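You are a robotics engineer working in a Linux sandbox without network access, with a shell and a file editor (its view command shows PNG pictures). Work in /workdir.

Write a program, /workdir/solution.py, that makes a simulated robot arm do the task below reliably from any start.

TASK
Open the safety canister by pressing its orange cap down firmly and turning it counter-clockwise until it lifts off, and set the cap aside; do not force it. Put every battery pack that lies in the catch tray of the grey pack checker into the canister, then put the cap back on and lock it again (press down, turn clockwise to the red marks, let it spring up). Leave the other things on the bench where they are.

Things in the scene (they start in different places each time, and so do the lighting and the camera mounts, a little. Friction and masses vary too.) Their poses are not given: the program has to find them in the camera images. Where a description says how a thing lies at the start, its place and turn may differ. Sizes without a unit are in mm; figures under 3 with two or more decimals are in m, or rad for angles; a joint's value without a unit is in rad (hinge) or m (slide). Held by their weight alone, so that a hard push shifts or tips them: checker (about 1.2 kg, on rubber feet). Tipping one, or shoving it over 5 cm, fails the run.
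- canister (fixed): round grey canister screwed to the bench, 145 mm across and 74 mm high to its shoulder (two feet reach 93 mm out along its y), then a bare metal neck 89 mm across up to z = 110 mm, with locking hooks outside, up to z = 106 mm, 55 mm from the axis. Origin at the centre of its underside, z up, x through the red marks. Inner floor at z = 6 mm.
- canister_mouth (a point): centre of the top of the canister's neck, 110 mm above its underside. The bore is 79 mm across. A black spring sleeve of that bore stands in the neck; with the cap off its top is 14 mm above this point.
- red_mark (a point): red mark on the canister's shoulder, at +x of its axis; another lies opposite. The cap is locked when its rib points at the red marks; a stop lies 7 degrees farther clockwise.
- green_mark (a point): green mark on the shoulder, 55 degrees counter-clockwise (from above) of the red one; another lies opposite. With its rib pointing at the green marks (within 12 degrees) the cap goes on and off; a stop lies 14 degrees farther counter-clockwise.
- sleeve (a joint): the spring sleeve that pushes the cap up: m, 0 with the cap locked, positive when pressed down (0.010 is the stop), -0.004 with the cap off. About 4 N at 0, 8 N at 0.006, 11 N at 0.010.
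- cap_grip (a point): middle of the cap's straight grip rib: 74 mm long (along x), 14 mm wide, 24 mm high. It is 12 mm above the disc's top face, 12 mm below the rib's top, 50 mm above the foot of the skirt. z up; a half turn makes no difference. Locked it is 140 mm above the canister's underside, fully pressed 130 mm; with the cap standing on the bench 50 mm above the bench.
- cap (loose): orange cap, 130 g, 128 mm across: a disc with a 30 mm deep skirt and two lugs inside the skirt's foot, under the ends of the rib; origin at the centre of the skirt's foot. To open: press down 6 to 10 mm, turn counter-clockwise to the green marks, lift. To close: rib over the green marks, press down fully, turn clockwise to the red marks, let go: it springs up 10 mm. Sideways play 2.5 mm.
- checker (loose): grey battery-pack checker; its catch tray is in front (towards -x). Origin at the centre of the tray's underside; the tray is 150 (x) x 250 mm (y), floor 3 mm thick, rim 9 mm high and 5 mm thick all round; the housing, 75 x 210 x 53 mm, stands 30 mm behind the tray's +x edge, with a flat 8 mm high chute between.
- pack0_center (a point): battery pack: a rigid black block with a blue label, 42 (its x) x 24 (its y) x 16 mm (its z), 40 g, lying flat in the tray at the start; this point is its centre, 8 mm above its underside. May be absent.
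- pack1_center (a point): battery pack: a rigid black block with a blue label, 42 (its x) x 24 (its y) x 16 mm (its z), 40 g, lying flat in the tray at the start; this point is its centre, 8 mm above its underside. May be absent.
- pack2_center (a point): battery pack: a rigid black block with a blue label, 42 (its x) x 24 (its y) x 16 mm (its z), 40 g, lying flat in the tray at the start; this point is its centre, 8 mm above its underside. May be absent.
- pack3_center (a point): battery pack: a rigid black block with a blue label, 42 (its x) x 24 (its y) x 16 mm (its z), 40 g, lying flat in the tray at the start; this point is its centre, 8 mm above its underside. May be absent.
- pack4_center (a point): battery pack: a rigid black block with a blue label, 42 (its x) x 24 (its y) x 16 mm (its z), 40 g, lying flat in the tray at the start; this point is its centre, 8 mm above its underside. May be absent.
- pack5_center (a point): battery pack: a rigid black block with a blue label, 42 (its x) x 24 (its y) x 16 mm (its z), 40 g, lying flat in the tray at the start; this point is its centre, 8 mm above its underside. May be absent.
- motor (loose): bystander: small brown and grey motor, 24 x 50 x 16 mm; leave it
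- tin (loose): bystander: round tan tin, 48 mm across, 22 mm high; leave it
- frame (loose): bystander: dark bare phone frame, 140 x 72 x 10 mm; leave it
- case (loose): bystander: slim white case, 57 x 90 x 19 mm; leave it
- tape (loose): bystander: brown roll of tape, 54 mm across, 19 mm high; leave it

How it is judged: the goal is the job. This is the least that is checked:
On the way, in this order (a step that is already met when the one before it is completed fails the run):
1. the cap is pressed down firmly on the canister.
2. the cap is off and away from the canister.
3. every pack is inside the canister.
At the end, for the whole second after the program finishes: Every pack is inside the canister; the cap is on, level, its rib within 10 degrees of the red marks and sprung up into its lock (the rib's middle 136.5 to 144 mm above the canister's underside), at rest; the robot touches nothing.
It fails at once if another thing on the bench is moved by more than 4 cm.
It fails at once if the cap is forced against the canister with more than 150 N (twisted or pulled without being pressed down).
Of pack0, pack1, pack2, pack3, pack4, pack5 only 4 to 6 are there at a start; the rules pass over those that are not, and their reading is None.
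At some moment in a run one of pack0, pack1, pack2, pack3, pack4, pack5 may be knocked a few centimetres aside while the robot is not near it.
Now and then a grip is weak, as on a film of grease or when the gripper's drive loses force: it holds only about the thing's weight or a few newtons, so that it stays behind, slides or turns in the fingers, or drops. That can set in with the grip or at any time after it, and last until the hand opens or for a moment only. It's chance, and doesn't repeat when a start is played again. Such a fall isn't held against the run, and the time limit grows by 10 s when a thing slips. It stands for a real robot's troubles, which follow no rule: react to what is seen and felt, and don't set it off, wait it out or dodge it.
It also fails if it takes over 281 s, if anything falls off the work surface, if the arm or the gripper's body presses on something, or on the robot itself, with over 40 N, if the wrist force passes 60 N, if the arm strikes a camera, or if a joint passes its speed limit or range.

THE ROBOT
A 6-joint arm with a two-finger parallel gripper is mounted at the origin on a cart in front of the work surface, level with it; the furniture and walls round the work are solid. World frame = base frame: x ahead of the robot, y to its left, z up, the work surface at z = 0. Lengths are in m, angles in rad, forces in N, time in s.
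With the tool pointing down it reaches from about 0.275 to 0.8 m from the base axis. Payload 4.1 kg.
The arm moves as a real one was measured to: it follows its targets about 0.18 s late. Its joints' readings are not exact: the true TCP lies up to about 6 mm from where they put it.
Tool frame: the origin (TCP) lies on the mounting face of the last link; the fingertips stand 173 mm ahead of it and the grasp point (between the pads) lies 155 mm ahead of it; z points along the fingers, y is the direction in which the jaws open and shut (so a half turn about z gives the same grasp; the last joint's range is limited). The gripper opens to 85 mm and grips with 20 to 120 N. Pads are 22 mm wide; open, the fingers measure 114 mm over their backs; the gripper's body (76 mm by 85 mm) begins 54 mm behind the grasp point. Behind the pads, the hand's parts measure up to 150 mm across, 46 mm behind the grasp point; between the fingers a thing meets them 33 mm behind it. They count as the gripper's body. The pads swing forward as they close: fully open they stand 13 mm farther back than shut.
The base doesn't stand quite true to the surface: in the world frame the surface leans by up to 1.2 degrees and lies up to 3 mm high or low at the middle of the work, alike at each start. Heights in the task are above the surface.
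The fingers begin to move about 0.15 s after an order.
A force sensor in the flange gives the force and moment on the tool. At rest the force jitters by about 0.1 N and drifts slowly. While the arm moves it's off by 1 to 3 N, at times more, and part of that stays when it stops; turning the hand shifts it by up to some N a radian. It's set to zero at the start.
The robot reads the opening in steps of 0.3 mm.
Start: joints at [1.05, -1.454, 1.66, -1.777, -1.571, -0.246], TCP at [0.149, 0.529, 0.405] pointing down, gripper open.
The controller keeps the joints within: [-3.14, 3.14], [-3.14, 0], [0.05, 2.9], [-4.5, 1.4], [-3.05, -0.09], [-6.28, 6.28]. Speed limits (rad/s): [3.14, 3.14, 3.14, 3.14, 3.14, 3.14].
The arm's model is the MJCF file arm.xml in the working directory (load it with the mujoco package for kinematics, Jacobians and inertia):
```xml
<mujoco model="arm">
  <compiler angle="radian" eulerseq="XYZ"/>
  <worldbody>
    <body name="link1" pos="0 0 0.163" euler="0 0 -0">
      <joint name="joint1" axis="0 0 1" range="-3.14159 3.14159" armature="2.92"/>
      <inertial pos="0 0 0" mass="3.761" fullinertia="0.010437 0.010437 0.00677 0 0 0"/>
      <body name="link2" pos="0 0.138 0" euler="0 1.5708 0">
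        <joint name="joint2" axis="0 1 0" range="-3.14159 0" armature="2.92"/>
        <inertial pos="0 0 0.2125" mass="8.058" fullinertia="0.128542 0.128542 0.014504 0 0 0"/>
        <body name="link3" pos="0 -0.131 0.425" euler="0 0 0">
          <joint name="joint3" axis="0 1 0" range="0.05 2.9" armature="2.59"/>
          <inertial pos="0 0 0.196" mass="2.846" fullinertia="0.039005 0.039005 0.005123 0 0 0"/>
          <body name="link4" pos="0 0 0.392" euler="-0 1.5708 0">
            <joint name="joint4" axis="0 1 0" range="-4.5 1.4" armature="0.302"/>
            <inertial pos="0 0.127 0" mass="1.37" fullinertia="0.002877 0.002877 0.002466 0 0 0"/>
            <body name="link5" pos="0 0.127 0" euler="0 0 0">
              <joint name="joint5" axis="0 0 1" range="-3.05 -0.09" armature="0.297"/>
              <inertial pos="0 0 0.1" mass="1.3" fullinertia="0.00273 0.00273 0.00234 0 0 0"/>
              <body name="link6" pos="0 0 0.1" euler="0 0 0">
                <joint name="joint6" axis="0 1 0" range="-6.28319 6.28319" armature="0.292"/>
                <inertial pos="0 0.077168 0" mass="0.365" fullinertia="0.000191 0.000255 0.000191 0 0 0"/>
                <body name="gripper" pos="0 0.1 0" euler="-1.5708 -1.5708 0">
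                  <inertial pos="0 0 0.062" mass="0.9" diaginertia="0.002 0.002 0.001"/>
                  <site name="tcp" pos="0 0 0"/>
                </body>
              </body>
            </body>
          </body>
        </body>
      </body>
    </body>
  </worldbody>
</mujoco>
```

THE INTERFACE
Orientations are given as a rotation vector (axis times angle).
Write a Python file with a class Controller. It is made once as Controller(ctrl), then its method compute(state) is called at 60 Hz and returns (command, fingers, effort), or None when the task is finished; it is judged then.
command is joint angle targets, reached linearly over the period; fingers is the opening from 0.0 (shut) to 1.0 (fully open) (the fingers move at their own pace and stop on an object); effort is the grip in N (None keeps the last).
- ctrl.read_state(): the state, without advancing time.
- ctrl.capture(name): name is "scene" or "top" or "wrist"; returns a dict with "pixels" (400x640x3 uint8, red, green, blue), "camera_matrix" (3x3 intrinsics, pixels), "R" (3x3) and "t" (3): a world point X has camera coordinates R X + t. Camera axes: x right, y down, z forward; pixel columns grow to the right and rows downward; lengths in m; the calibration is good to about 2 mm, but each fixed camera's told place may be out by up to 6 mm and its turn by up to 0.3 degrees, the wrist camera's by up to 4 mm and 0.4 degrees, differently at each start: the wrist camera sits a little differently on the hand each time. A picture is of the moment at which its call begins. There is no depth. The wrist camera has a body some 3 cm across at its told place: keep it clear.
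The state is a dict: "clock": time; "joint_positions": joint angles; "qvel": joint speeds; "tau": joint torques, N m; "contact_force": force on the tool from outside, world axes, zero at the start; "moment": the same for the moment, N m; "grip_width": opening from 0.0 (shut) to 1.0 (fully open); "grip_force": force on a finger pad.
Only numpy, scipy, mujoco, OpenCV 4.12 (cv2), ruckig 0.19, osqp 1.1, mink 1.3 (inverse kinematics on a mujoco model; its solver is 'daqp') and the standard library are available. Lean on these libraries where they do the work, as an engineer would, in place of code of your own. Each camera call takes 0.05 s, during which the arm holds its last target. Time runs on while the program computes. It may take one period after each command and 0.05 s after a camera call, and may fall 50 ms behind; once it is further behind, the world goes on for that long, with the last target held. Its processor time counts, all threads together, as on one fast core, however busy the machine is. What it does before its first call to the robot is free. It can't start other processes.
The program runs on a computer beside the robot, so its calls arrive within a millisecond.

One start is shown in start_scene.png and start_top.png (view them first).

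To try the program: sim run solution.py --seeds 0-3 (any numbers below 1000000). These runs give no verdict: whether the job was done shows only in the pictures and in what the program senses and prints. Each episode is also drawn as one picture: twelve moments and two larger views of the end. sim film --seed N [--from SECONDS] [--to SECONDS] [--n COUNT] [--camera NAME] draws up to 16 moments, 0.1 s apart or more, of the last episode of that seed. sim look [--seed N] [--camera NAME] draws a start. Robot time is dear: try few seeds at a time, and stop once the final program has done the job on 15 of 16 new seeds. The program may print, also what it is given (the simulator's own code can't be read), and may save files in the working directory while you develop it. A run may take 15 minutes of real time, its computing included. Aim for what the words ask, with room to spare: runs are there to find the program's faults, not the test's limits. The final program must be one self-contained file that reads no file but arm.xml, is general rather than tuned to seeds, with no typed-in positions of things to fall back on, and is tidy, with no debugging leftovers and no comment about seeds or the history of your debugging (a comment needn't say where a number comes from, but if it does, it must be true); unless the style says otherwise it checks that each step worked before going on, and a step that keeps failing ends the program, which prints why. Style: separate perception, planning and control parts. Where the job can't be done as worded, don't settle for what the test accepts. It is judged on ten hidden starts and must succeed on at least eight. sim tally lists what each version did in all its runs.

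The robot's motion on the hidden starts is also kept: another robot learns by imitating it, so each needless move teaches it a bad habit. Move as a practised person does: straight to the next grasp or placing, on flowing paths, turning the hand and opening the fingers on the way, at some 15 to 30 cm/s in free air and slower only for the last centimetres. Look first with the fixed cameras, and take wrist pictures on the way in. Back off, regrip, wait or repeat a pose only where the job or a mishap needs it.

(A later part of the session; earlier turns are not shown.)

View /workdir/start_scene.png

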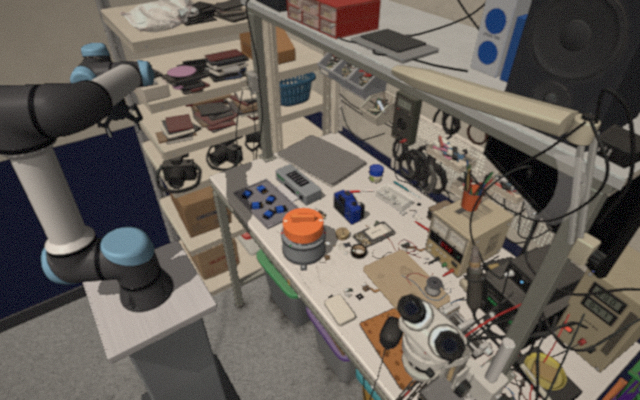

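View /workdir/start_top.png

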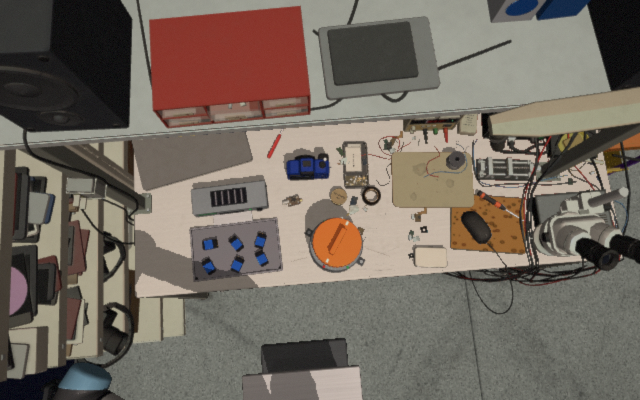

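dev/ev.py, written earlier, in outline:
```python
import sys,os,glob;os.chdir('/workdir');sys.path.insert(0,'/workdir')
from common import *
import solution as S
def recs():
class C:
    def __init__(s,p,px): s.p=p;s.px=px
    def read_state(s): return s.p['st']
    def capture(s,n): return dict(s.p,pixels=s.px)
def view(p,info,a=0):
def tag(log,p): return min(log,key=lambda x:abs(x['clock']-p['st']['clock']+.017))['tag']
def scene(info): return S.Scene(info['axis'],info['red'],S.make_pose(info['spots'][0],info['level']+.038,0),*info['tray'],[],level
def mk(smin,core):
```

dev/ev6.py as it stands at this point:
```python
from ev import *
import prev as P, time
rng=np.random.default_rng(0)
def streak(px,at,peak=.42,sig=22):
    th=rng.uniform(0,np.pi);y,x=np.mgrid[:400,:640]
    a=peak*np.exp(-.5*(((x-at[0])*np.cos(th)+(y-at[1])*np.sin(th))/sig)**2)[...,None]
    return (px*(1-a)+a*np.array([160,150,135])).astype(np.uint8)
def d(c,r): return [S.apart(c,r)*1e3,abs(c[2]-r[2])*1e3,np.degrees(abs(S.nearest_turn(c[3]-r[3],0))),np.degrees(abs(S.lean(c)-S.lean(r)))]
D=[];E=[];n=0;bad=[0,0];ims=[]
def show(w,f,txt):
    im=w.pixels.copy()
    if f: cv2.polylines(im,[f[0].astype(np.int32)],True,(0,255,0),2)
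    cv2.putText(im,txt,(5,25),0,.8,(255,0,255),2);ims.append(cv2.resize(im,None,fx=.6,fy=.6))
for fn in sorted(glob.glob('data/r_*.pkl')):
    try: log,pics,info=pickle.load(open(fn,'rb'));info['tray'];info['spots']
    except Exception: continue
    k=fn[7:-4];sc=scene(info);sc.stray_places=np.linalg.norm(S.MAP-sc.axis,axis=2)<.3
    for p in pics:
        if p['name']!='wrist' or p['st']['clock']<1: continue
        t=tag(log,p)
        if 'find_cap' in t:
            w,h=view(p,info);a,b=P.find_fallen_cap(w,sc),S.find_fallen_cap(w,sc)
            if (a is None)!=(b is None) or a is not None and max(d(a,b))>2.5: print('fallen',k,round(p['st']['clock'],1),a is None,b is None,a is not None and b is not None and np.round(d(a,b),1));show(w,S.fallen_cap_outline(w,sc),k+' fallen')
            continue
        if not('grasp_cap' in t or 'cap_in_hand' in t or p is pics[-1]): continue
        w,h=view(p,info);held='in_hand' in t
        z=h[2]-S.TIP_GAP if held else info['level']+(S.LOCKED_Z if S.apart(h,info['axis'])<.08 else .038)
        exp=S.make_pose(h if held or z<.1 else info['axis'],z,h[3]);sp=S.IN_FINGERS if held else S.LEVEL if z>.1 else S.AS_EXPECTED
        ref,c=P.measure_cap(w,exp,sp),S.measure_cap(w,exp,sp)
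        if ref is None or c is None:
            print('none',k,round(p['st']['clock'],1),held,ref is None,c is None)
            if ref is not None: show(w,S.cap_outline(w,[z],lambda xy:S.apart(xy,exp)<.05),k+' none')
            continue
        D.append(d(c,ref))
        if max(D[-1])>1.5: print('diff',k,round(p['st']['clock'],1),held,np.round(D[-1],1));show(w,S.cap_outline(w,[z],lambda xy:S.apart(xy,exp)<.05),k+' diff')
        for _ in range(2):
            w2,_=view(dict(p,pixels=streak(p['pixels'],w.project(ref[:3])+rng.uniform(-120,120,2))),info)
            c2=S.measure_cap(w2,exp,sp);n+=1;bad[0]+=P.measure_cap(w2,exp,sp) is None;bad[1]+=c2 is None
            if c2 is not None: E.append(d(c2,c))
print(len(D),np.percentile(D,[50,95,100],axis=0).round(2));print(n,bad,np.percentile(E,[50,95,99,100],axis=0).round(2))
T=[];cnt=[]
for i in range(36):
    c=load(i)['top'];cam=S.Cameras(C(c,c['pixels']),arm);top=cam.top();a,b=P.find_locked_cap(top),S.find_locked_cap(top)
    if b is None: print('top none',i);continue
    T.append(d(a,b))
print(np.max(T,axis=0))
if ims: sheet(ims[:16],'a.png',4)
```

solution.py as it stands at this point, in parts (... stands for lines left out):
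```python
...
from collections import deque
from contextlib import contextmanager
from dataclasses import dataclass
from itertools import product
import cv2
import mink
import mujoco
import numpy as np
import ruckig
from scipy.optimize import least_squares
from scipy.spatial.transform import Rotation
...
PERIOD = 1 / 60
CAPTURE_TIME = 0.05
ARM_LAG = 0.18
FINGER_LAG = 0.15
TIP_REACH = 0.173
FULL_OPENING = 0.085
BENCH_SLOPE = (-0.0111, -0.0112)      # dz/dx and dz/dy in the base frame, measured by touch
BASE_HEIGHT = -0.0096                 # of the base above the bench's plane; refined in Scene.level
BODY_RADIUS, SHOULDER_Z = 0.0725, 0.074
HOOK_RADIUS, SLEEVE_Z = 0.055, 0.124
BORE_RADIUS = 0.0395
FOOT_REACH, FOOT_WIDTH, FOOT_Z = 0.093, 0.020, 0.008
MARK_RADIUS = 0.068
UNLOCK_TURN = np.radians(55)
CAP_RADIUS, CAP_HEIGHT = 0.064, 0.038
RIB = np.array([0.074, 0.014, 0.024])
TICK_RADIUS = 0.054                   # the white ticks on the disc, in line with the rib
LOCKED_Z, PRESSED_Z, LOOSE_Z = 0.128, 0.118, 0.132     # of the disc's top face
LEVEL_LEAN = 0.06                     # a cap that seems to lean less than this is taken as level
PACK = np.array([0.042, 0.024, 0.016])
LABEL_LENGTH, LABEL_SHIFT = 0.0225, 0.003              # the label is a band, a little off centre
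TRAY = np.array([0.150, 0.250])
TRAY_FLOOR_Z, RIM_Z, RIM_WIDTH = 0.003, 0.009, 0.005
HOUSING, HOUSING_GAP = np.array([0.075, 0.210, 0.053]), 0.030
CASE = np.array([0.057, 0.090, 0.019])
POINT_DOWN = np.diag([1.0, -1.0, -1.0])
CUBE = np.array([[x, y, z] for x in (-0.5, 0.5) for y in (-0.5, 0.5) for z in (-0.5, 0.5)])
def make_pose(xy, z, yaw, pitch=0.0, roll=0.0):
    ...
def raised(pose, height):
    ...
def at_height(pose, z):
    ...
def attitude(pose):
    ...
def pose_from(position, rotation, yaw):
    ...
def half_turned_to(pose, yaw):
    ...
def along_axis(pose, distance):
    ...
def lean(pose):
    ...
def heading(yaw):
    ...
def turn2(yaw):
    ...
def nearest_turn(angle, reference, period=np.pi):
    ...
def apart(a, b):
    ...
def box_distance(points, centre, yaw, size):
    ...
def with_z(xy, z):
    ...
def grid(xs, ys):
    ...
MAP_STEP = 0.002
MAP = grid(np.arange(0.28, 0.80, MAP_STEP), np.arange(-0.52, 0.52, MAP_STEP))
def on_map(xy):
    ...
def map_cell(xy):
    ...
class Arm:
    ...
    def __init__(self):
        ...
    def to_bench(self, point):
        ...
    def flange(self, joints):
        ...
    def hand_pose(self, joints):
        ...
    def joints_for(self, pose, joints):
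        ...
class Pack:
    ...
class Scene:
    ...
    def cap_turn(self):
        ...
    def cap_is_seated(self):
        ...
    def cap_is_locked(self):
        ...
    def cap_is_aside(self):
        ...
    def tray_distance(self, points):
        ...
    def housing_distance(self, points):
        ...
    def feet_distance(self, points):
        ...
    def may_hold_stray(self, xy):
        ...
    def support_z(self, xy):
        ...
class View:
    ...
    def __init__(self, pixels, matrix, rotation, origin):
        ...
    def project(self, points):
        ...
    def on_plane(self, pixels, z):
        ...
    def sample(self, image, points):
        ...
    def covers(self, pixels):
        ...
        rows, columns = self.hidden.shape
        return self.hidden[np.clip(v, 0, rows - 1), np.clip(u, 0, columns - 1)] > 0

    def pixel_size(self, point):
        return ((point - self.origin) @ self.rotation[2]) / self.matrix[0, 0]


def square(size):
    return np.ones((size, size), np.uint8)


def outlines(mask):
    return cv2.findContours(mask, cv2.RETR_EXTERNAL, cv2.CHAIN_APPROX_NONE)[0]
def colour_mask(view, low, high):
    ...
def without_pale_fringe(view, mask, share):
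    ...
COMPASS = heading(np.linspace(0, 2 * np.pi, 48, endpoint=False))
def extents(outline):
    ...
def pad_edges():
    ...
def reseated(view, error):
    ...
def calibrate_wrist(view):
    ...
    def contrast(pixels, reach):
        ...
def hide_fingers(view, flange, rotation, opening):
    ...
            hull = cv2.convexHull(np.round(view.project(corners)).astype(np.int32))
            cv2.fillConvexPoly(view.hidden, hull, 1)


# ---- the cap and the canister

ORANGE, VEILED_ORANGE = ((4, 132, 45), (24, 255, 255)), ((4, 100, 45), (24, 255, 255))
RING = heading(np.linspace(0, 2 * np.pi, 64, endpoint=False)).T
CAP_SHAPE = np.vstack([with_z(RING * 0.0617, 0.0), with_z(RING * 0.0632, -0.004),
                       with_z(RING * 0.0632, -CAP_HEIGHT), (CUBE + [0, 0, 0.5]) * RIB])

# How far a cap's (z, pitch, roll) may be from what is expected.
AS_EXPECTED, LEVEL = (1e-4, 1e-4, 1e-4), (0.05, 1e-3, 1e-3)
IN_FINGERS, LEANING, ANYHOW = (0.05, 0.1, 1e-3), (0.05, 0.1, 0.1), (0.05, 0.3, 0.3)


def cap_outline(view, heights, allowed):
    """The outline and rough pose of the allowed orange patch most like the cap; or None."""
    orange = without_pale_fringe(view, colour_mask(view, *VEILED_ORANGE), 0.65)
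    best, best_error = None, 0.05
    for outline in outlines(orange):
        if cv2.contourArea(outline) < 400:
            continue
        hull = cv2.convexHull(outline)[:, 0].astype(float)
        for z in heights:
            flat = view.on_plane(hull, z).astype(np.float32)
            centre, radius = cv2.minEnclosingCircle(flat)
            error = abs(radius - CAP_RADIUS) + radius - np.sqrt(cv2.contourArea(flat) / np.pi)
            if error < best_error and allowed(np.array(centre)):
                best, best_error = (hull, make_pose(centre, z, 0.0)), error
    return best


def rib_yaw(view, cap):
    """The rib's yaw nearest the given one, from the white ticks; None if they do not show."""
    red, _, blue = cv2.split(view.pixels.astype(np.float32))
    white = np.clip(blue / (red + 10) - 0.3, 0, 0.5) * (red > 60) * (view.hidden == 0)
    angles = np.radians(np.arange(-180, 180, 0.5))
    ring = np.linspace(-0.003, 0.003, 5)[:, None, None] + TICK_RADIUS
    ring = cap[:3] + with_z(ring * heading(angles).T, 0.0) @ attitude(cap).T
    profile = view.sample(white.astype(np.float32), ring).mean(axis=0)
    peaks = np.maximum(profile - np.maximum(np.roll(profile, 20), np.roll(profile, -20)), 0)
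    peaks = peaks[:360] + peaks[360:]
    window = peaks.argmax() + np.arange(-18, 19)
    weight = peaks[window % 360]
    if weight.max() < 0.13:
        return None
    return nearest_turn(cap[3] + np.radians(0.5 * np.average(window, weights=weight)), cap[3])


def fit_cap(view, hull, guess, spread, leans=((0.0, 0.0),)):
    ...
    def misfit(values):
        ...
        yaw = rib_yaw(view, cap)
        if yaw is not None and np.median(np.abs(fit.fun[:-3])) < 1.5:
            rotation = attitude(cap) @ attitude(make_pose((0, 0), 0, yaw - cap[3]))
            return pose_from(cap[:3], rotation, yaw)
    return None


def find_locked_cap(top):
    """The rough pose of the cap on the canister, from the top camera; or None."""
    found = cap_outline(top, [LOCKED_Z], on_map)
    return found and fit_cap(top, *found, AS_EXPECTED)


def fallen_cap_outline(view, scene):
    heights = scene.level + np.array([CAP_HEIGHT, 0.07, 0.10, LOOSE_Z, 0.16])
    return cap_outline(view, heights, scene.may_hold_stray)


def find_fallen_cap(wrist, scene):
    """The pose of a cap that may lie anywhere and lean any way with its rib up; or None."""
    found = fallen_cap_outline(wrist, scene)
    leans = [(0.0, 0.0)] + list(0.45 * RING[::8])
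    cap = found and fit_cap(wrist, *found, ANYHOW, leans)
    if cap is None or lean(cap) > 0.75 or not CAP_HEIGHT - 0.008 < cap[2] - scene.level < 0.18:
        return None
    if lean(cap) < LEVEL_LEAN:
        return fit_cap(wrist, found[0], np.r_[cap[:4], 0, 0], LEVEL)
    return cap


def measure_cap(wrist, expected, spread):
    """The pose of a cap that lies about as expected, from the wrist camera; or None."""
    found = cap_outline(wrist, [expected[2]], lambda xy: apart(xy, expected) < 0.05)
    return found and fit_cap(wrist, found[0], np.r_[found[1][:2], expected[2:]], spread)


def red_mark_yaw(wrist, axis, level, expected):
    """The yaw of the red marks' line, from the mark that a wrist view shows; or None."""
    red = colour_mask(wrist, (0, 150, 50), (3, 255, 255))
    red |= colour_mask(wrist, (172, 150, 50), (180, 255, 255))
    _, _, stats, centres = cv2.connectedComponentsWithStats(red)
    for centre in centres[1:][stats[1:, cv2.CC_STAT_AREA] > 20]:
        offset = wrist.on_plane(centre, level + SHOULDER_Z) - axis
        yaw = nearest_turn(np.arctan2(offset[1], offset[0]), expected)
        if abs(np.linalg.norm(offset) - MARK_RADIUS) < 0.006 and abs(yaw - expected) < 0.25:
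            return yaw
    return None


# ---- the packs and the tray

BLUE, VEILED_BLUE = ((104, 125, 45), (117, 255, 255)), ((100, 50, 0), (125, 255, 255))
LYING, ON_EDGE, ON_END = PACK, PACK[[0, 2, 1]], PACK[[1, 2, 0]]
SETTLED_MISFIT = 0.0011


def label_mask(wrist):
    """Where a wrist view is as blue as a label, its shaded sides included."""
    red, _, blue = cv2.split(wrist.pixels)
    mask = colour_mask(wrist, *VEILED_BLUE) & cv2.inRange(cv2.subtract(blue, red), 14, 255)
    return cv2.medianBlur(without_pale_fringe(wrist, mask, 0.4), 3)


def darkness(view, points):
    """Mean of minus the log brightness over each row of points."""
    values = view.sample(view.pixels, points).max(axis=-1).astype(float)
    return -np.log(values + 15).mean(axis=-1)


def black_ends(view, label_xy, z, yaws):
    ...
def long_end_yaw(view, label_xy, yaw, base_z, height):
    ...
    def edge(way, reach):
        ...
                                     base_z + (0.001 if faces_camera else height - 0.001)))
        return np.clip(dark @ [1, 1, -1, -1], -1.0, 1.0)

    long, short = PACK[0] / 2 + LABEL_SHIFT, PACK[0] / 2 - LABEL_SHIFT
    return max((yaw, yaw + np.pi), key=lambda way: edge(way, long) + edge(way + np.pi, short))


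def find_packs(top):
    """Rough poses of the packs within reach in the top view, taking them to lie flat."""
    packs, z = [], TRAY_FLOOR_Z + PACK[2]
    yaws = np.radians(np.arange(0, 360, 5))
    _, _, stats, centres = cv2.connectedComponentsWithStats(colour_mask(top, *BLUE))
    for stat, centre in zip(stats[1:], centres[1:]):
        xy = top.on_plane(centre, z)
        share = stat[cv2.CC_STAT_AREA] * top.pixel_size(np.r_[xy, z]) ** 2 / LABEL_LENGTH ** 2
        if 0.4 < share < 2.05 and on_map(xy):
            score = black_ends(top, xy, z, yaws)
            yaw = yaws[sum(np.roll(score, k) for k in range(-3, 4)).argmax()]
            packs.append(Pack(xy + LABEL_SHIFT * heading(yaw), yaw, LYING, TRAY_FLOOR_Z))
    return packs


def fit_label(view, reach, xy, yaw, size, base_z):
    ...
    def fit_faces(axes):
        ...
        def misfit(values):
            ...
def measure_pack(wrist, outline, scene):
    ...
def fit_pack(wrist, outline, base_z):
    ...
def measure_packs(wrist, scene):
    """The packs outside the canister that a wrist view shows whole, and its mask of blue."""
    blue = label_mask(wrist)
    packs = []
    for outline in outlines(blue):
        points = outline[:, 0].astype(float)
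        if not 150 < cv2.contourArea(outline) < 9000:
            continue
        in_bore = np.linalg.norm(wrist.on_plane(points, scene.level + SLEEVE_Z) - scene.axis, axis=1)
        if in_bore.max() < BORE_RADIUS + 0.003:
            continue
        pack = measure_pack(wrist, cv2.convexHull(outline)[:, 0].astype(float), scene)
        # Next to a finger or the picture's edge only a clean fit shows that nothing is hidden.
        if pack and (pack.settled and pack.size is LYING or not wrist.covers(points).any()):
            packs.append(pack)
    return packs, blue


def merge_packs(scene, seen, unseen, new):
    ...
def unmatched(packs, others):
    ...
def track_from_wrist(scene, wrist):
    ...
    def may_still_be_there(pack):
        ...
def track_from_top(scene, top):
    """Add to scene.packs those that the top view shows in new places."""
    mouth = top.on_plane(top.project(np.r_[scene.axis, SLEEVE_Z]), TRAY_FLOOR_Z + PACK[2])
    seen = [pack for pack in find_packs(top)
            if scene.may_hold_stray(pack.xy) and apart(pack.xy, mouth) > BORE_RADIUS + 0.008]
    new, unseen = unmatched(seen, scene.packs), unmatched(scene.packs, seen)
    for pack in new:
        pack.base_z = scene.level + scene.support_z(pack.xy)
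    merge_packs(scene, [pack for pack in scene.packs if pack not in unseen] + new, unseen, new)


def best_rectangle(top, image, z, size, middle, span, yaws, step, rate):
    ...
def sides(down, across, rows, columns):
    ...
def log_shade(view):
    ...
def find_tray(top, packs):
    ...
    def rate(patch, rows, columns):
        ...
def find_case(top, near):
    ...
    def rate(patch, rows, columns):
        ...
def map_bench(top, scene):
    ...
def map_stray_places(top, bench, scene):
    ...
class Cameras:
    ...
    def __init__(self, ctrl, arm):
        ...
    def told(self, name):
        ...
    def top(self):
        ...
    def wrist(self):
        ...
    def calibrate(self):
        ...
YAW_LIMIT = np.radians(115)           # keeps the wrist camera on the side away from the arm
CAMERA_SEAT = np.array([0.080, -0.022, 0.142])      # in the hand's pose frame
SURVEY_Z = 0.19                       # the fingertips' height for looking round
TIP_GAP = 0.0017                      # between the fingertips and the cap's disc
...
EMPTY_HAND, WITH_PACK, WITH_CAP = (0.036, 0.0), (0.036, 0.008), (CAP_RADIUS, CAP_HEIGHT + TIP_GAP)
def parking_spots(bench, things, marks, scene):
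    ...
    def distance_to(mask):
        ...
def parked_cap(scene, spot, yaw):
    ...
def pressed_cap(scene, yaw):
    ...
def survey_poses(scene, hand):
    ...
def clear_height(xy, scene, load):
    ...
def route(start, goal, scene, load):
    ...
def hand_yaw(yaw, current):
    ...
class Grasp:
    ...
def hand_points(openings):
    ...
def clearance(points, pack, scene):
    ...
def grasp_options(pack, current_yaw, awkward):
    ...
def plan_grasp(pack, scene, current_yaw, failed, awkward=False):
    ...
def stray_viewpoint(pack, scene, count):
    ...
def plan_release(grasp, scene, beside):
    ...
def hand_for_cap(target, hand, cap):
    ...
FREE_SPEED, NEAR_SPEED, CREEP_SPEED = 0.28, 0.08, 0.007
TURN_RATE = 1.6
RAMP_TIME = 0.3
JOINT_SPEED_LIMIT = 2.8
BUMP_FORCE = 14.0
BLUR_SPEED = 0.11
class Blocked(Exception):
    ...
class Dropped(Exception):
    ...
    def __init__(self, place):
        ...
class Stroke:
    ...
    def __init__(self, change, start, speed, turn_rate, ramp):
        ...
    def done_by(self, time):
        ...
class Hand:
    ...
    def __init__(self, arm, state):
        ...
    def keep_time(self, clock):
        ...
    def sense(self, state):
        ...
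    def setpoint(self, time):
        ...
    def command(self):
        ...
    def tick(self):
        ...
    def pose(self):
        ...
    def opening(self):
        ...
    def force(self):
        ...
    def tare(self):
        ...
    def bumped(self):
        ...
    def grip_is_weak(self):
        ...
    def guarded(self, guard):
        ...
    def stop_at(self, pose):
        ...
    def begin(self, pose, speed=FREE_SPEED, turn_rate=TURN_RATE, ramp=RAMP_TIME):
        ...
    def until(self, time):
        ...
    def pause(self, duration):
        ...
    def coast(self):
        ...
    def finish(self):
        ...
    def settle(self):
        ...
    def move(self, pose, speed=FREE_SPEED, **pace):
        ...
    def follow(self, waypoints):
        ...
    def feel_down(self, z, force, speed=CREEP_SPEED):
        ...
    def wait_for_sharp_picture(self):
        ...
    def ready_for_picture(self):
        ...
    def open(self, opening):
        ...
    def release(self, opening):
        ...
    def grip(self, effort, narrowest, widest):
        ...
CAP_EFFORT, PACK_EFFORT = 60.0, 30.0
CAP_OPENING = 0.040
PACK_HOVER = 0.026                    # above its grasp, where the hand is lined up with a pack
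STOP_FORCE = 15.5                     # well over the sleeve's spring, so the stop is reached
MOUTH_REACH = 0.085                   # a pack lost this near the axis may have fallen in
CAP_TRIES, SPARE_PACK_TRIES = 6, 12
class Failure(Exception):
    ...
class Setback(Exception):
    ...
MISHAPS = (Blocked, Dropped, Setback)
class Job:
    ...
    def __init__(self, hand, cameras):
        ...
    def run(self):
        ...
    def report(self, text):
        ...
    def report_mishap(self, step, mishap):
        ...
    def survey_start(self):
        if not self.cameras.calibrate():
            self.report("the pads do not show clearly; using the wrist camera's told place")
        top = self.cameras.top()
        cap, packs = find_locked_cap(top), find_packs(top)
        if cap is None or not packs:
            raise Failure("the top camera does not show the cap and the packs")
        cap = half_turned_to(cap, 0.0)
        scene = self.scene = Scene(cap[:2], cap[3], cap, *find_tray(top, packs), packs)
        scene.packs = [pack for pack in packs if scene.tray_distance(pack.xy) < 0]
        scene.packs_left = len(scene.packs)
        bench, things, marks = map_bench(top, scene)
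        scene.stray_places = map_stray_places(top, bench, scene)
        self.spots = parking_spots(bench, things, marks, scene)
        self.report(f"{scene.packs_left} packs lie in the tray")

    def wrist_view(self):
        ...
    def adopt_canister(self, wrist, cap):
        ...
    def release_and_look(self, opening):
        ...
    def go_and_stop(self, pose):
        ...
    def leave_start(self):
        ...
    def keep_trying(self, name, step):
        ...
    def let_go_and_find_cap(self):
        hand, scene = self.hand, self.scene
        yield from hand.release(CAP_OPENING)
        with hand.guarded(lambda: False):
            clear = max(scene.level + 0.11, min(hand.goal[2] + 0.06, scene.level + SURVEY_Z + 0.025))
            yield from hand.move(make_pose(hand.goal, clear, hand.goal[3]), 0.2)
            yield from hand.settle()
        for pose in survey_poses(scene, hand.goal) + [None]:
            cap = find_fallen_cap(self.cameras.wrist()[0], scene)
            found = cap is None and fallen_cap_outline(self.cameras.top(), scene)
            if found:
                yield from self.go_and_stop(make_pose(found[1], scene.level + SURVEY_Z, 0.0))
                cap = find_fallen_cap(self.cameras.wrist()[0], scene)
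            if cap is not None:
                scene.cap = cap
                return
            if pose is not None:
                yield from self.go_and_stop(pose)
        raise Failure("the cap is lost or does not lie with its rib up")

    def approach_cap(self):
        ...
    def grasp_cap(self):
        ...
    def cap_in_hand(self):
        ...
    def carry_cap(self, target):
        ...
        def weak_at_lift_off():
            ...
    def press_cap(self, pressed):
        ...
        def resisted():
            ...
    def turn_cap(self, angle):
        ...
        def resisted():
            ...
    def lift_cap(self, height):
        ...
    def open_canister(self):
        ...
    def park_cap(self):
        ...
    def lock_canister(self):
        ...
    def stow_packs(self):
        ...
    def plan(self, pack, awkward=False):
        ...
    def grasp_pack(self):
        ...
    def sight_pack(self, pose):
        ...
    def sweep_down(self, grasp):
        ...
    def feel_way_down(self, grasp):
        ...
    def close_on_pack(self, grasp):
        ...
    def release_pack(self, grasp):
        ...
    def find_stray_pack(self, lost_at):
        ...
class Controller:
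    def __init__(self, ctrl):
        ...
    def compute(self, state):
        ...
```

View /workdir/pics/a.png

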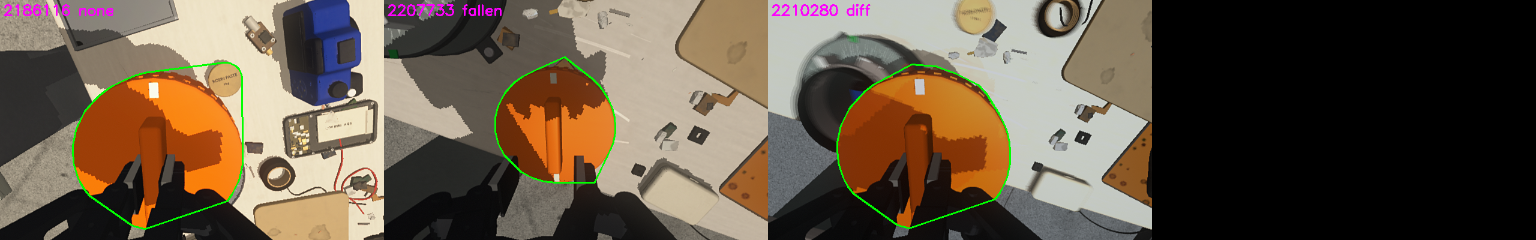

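```bash
cd /workdir && cat > dev/ed3.py <<'EOF'
p='/workdir/solution.py'
s=open(p).read()
def rep(a,b):
    global s
    assert s.count(a)==1,(a,s.count(a))
    s=s.replace(a,b)
def between(a,b,new):
    global s
    assert s.count(a)==1 and s.count(b)==1
    s=s[:s.index(a)]+new+s[s.index(b):]
between("def cap_outline(view","def rib_yaw",'''def vivid_orange_patches(view):
    """Outlines of the orange patches, less the paler brown things that touch them."""
    hsv = cv2.cvtColor(view.pixels, cv2.COLOR_RGB2HSV)
    orange = cv2.inRange(hsv, *ORANGE)
    for outline in outlines(orange):
        if cv2.contourArea(outline) > CAP_PIXELS:
            patch = cv2.drawContours(np.zeros_like(orange), [outline], 0, 255, cv2.FILLED) & orange
            patch[hsv[..., 1] < 0.7 * np.median(hsv[..., 1][patch > 0])] = 0
            yield max(outlines(patch), key=cv2.contourArea)


def veiled_orange_patches(view):
    """Outlines of the orange patches, with what a smear on the lens makes pale."""
    orange = without_pale_fringe(view, colour_mask(view, *VEILED_ORANGE), 0.65)
    return [outline for outline in outlines(orange) if cv2.contourArea(outline) > CAP_PIXELS]


def cap_outlines(view, heights, allowed):
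    """The outline and rough pose of the allowed patch most like the cap, for each kind of patch."""
    for patches in (vivid_orange_patches, veiled_orange_patches):
        best, best_error = None, 0.05
        for outline, z in product(patches(view), heights):
            hull = cv2.convexHull(outline)[:, 0].astype(float)
            flat = view.on_plane(hull, z).astype(np.float32)
            centre, radius = cv2.minEnclosingCircle(flat)
            error = abs(radius - CAP_RADIUS) + radius - np.sqrt(cv2.contourArea(flat) / np.pi)
            if error < best_error and allowed(np.array(centre)):
                best, best_error = (hull, make_pose(centre, z, 0.0)), error
        if best is not None:
            yield best


''')
between("def find_locked_cap","def red_mark_yaw",'''def find_locked_cap(top):
    """The rough pose of the cap on the canister, from the top camera; or None."""
    return first_found(fit_cap(top, hull, guess, AS_EXPECTED)
                       for hull, guess in cap_outlines(top, [LOCKED_Z], on_map))


def fallen_cap_outlines(view, scene):
    heights = scene.level + np.array([CAP_HEIGHT, 0.07, 0.10, LOOSE_Z, 0.16])
    return cap_outlines(view, heights, scene.may_hold_stray)


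def find_fallen_cap(wrist, scene):
    """The pose of a cap that may lie anywhere and lean any way with its rib up; or None."""
    def fit(hull, guess):
        cap = fit_cap(wrist, hull, guess, ANYHOW, [(0.0, 0.0)] + list(0.45 * RING[::8]))
        if cap is None or lean(cap) > 0.75 or not CAP_HEIGHT - 0.008 < cap[2] - scene.level < 0.18:
            return None
        return fit_cap(wrist, hull, np.r_[cap[:4], 0, 0], LEVEL) if lean(cap) < LEVEL_LEAN else cap

    return first_found(fit(*found) for found in fallen_cap_outlines(wrist, scene))


def measure_cap(wrist, expected, spread):
    """The pose of a cap that lies about as expected, from the wrist camera; or None."""
    found = cap_outlines(wrist, [expected[2]], lambda xy: apart(xy, expected) < 0.05)
    return first_found(fit_cap(wrist, hull, np.r_[guess[:2], expected[2:]], spread)
                       for hull, guess in found)


''')
rep('''def square(size):''','''def first_found(results):
    return next((result for result in results if result is not None), None)


def square(size):''')
rep('''RING = heading(''','''CAP_PIXELS = 400                      # the least area of a patch that may be the cap
RING = heading(''')
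rep("fallen_cap_outline(self.cameras.top(), scene)","first_found(fallen_cap_outlines(self.cameras.top(), scene))")
open(p,'w').write(s)
EOF
python dev/ed3.py && awk 'length>104{print FILENAME": "FNR}' solution.py; grep -n "cap_outline(" solution.py; cd dev && sed -i 's/S.fallen_cap_outline(w,sc)/None/; s/S.cap_outline(w,\[z\],lambda xy:S.apart(xy,exp)<.05)/None/g' ev6.py && python ev6.py &
cd /workdir/dev && cat > ev7.py <<'EOF'
from ev import *
rng=np.random.default_rng(1)
def streak(px,at,peak=.42,sig=22):
    th=rng.uniform(0,np.pi);y,x=np.mgrid[:400,:640]
    a=peak*np.exp(-.5*(((x-at[0])*np.cos(th)+(y-at[1])*np.sin(th))/sig)**2)[...,None]
    return (px*(1-a)+a*np.array([160,150,135])).astype(np.uint8)
B0=S.BLUE
for smin in (125,100,85):
  rng=np.random.default_rng(1);miss=extra=capbad=traybad=n=0;chg=0
  for i in range(36):
    c=load(i)['top'];top=S.Cameras(C(c,c['pixels']),arm).top()
    S.BLUE=B0;ps=S.find_packs(top);tr=S.find_tray(top,ps);cap=S.find_locked_cap(top)
    inn=lambda ps:[p for p in ps if S.box_distance(p.xy,*tr,S.TRAY)<0];ref=inn(ps)
    S.BLUE=((104,smin,45),(117,255,255));p2=S.find_packs(top);extra+=len(p2)-len(inn(p2));chg+=len(inn(p2))!=len(ref)
    for _ in range(2):
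        t2=S.Cameras(C(c,streak(c['pixels'],top.project(np.r_[tr[0],0])+rng.uniform(-30,30,2))),arm).top();q=S.find_packs(t2);n+=len(ref);miss+=len(ref)-len(inn(q))
        if smin==125:
            traybad+=not q or S.apart(S.find_tray(t2,q)[0],tr[0])>.006
            t2=S.Cameras(C(c,streak(c['pixels'],top.project(cap[:3])+rng.uniform(-30,30,2))),arm).top();k=S.find_locked_cap(t2);capbad+=k is None or S.apart(k,cap)>.01
  print(smin,'n',n,'miss',miss,'outside',extra,'changed',chg,'cap',capbad,'tray',traybad)
EOF
python ev7.py; wait
```

```text
125 n 352 miss 222 outside 18 changed 0 cap 0 tray 19
100 n 352 miss 99 outside 17 changed 0 cap 0 tray 0
85 n 352 miss 29 outside 15 changed 0 cap 0 tray 0
none 2194501 9.4 False True True
131 [[0. 0. 0. 0.]
 [0. 0. 0. 0.]
 [0. 0. 0. 0.]]
262 [21, 0] [[0.09 0.08 0.03 0.  ]
 [0.9  1.04 0.27 0.47]
 [2.15 2.98 0.56 1.48]
 [3.68 5.75 2.44 7.1 ]]
[0. 0. 0. 0.]
```

```bash
cd /workdir/dev && cat > ev8.py <<'EOF'
from ev import *
import prev as P
def streak(px,at,peak=.42,sig=22):
    th=rng.uniform(0,np.pi);y,x=np.mgrid[:400,:640]
    a=peak*np.exp(-.5*(((x-at[0])*np.cos(th)+(y-at[1])*np.sin(th))/sig)**2)[...,None]
    return (px*(1-a)+a*np.array([160,150,135])).astype(np.uint8)
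CM=S.colour_mask
def setv(smin,h1,ratio):
    def cm(v,lo,hi):
        if (lo,hi)==P.BLUE: return S.without_pale_fringe(v,CM(v,(104,smin,45),(h1,255,255)),ratio)
        return CM(v,lo,hi)
    S.colour_mask=cm
mid=[]
for k,log,pics,info in recs():
    tops=[p for p in pics if p['name']=='top'];cam=S.Cameras(C(tops[0],tops[0]['pixels']),arm);cam.top_error=info['terr'];t0=cam.top()
    sc=scene(info);b,_,_=S.map_bench(t0,sc);sc.stray_places=S.map_stray_places(t0,b,sc)
    for p in tops[1:]:
        cam.ctrl=C(p,p['pixels']);mid.append((k,sc,cam.top()))
crops=[]
for v in [(85,117,.55),(70,120,.55),(60,120,.6)]:
  setv(*v);rng=np.random.default_rng(1);miss=n=chg=0;e=[];new=lost=0
  for i in range(36):
    c=load(i)['top'];top=S.Cameras(C(c,c['pixels']),arm).top()
    ps=P.find_packs(top);tr=S.find_tray(top,ps)
    inn=lambda ps:[p for p in ps if S.box_distance(p.xy,*tr,S.TRAY)<0];ref=inn(ps)
    p2=S.find_packs(top);chg+=len(inn(p2))!=len(ref);e+=[min(S.apart(p.xy,q.xy) for q in p2) for p in ref]
    if len(p2)-len(inn(p2))>1: print('outside',i,len(p2)-len(inn(p2)))
    for _ in range(2):
        t2=S.Cameras(C(c,streak(c['pixels'],top.project(np.r_[tr[0],0])+rng.uniform(-30,30,2))),arm).top();q=S.find_packs(t2);n+=len(ref);miss+=len(ref)-len(inn(q))
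  for k,sc,top in mid:
    mouth=top.on_plane(top.project(np.r_[sc.axis,S.SLEEVE_Z]),.019)
    f=lambda ps:[p for p in ps if sc.may_hold_stray(p.xy) and S.apart(p.xy,mouth)>S.BORE_RADIUS+.008]
    a,b=f(P.find_packs(top)),f(S.find_packs(top));lost+=len(S.unmatched(a,b))
    for q in S.unmatched(b,a):
        new+=1;c=cv2.resize(cv2.getRectSubPix(top.pixels,(50,50),tuple(map(float,top.project(np.r_[q.xy,.019])))),(150,150));cv2.putText(c,str(v[0]),(2,15),0,.6,(255,0,0),2);crops.append(c)
  print(v,'n',n,'miss',miss,'changed',chg,np.percentile(e,[50,100])*1e3,'mid',len(mid),'new',new,'lost',lost)
if crops: sheet(crops[:60],'a.png',10)
EOF
python ev8.py
```

View /workdir/pics/a.png

```text
outside 10 3
outside 16 3
outside 20 4
outside 25 2
outside 34 2
(85, 117, 0.55) n 352 miss 29 changed 0 [0.34437824 5.01294204] mid 184 new 0 lost 0
(70, 120, 0.55) n 352 miss 5 changed 0 [0.34188163 5.01294204] mid 184 new 35 lost 0
(60, 120, 0.6) n 352 miss 0 changed 0 [0.28164302 5.81265704] mid 184 new 44 lost 0
```

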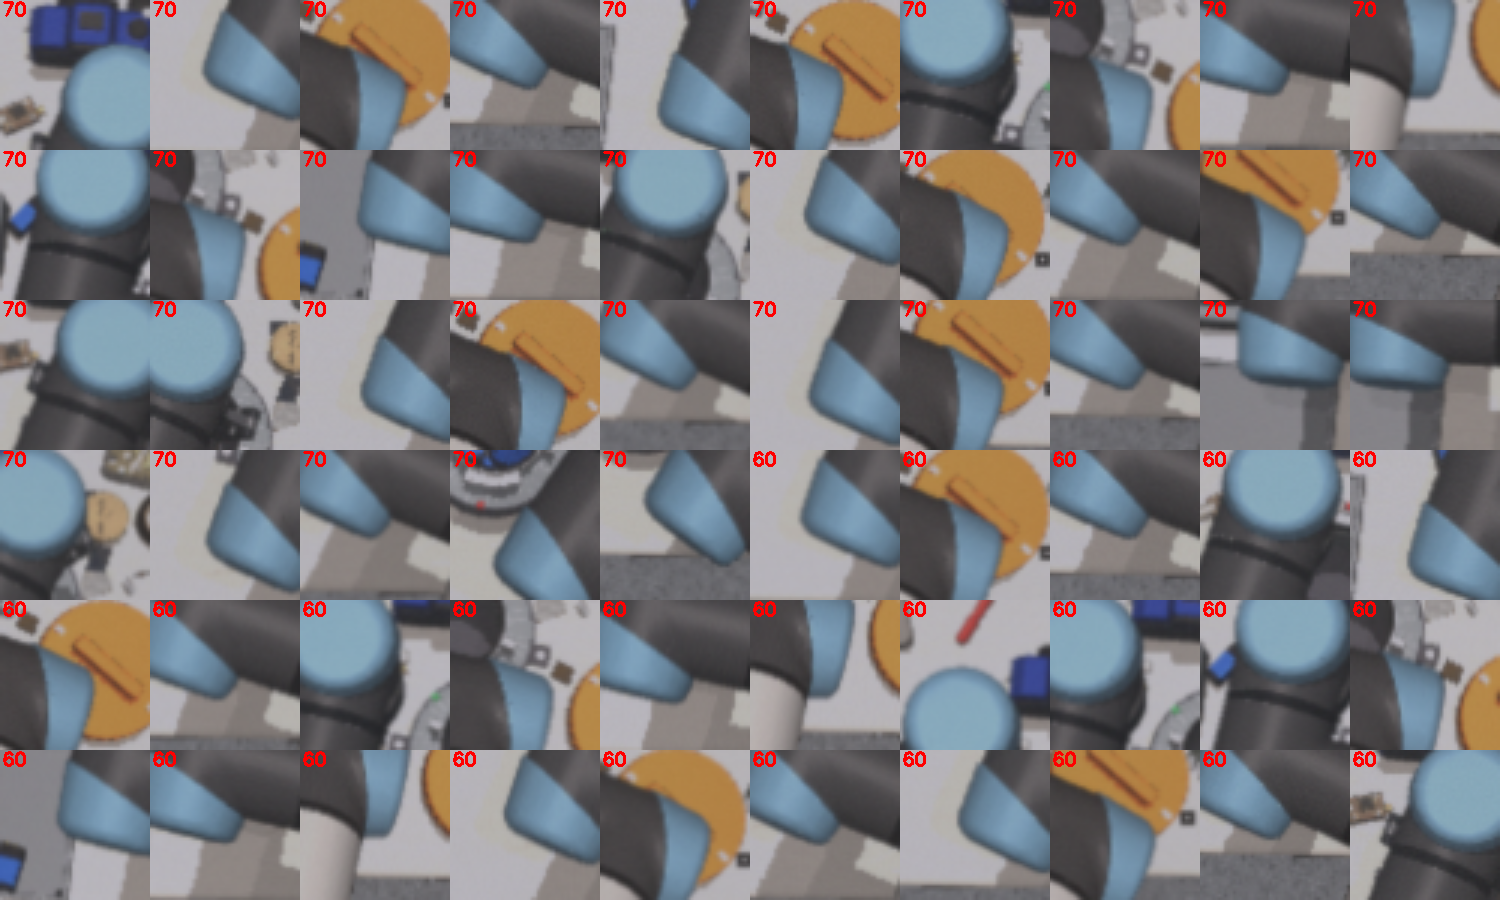

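```bash
cd /workdir && cat > dev/ed4.py <<'EOF'
p='/workdir/solution.py'
s=open(p).read()
def rep(a,b):
    global s
    assert s.count(a)==1,(a,s.count(a))
    s=s.replace(a,b)
def between(a,b,new):
    global s
    assert s.count(a)==1 and s.count(b)==1
    s=s[:s.index(a)]+new+s[s.index(b):]
between("def label_mask(","def darkness(",'''def label_mask(view, fringe_share):
    """Where a view is as blue as a label, its shaded sides and veiled parts included."""
    red, _, blue = cv2.split(view.pixels)
    blueness = cv2.subtract(blue, red)
    mask = colour_mask(view, *VEILED_BLUE) & cv2.inRange(blueness, 14, 255)
    mask = cv2.medianBlur(without_pale_fringe(view, mask, fringe_share), 3)
    # Grey things in bluish light are nowhere plainly blue.
    count, labels = cv2.connectedComponents(mask)
    plainly_blue = np.bincount(labels[blueness > 32], minlength=count) > 15
    return mask * plainly_blue[labels]


''')
rep("blue = label_mask(wrist)","blue = label_mask(wrist, 0.4)")
rep('''def find_packs(top):
    """Rough poses of the packs within reach in the top view, taking them to lie flat."""''','''def find_packs(top, labels):
    """Rough poses of the packs within reach, from a mask of their labels, taking them to lie flat."""''')
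rep("cv2.connectedComponentsWithStats(colour_mask(top, *BLUE))","cv2.connectedComponentsWithStats(labels)")
rep('''    seen = [pack for pack in find_packs(top)
''','''    labels = colour_mask(top, *BLUE)      # strict, as the arm's pale blue covers are in view
    seen = [pack for pack in find_packs(top, labels)
''')
rep("find_locked_cap(top), find_packs(top)","find_locked_cap(top), find_packs(top, label_mask(top, 0.6))")
open(p,'w').write(s)
EOF
python dev/ed4.py && awk 'length>104{print FILENAME": "FNR}' solution.py; cd dev && cat > ev9.py <<'EOF'
from ev import *
import prev as P
def streak(px,at,peak=.42,sig=22):
    th=rng.uniform(0,np.pi);y,x=np.mgrid[:400,:640]
    a=peak*np.exp(-.5*(((x-at[0])*np.cos(th)+(y-at[1])*np.sin(th))/sig)**2)[...,None]
    return (px*(1-a)+a*np.array([160,150,135])).astype(np.uint8)
rng=np.random.default_rng(1);miss=n=chg=0;e=[];dy=[];T=[];sh=[];cnt=[]
F=lambda t:S.find_packs(t,S.label_mask(t,.6))
for i in range(36):
    c=load(i)['top'];top=S.Cameras(C(c,c['pixels']),arm).top()
    ps=P.find_packs(top);tr=S.find_tray(top,ps)
    inn=lambda ps:[p for p in ps if S.box_distance(p.xy,*tr,S.TRAY)<0];ref=inn(ps)
    p2=F(top);chg+=len(inn(p2))!=len(ref);cnt.append((len(inn(p2)),len(p2)-len(inn(p2))))
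    for p in ref:
        q=min(p2,key=lambda q:S.apart(p.xy,q.xy));e.append(S.apart(p.xy,q.xy));dy.append(abs(np.degrees(S.nearest_turn(p.yaw-q.yaw,0))))
    if S.apart(S.find_tray(top,p2)[0],tr[0])>.004: print('tray',i)
    px=top.sample(top.pixels,S.with_z(tr[0]+S.grid(np.linspace(-.06,.06,20),np.linspace(-.1,.1,30))@S.turn2(tr[1]).T,.003)).reshape(-1,3).astype(int)
    m=np.median(px,axis=0);T.append((m[2]-m[0],255*(m[2]-m[0])/m.max()))
    for _ in range(2):
        t2=S.Cameras(C(c,streak(c['pixels'],top.project(np.r_[tr[0],0])+rng.uniform(-30,30,2))),arm).top();q=F(t2);n+=len(ref);miss+=len(ref)-len(inn(q))
print(cnt);print('n',n,'miss',miss,'changed',chg,np.percentile(e,[50,95,100])*1e3,np.percentile(dy,[50,95,100]),'tray chroma,S max',np.max(T,axis=0))
crops=[];r=dict(old=0,new=0,lost=0,uns_old=0,uns_new=0)
import time;dt=[]
for k,log,pics,info in recs():
    tops=[p for p in pics if p['name']=='top'];cam=S.Cameras(C(tops[0],tops[0]['pixels']),arm);cam.top_error=info['terr'];t0=cam.top()
    sc=scene(info);b,_,_=S.map_bench(t0,sc);sc.stray_places=S.map_stray_places(t0,b,sc)
    for p in pics:
        if p['name']!='wrist' or p['st']['clock']<1: continue
        w,h=view(p,info);f=lambda ps:[q for q in ps if sc.may_hold_stray(q.xy)]
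        a=f(P.measure_packs(w,sc)[0]);t=time.process_time();b=f(S.measure_packs(w,sc)[0]);dt.append(time.process_time()-t)
        r['old']+=len(a);r['new']+=len(b);r['uns_old']+=sum(not q.settled for q in a);r['uns_new']+=sum(not q.settled for q in b)
        for col,qs in (((0,255,0),S.unmatched(b,a)),((255,0,0),S.unmatched(a,b))):
          for q in qs:
            c=cv2.getRectSubPix(w.pixels,(110,110),tuple(map(float,w.project(np.r_[q.xy,q.base_z+.016]))));cv2.putText(c,'S' if q.settled else 'u',(2,15),0,.6,col,2);crops.append(c)
print(r,np.percentile(dt,[50,95,100]));sheet(crops,'a.png',12)
EOF
python ev9.py
```

View /workdir/pics/a.png

```text
[(4, 0), (4, 0), (4, 0), (5, 0), (4, 0), (6, 0), (6, 0), (6, 0), (6, 0), (5, 0), (4, 0), (6, 0), (5, 0), (5, 0), (6, 0), (4, 0), (6, 0), (4, 0), (4, 0), (6, 0), (5, 0), (4, 0), (6, 0), (4, 0), (5, 0), (4, 0), (4, 0), (6, 0), (4, 0), (5, 0), (5, 0), (4, 0), (5, 0), (5, 0), (5, 0), (5, 0)]
n 352 miss 0 changed 0 [0.34270592 1.02210107 5.65197011] [0. 5. 5.] tray chroma,S max [ 8.         16.72131148]
{'old': 430, 'new': 446, 'lost': 0, 'uns_old': 41, 'uns_new': 27} [0.01033155 0.04158809 0.08607268]
```

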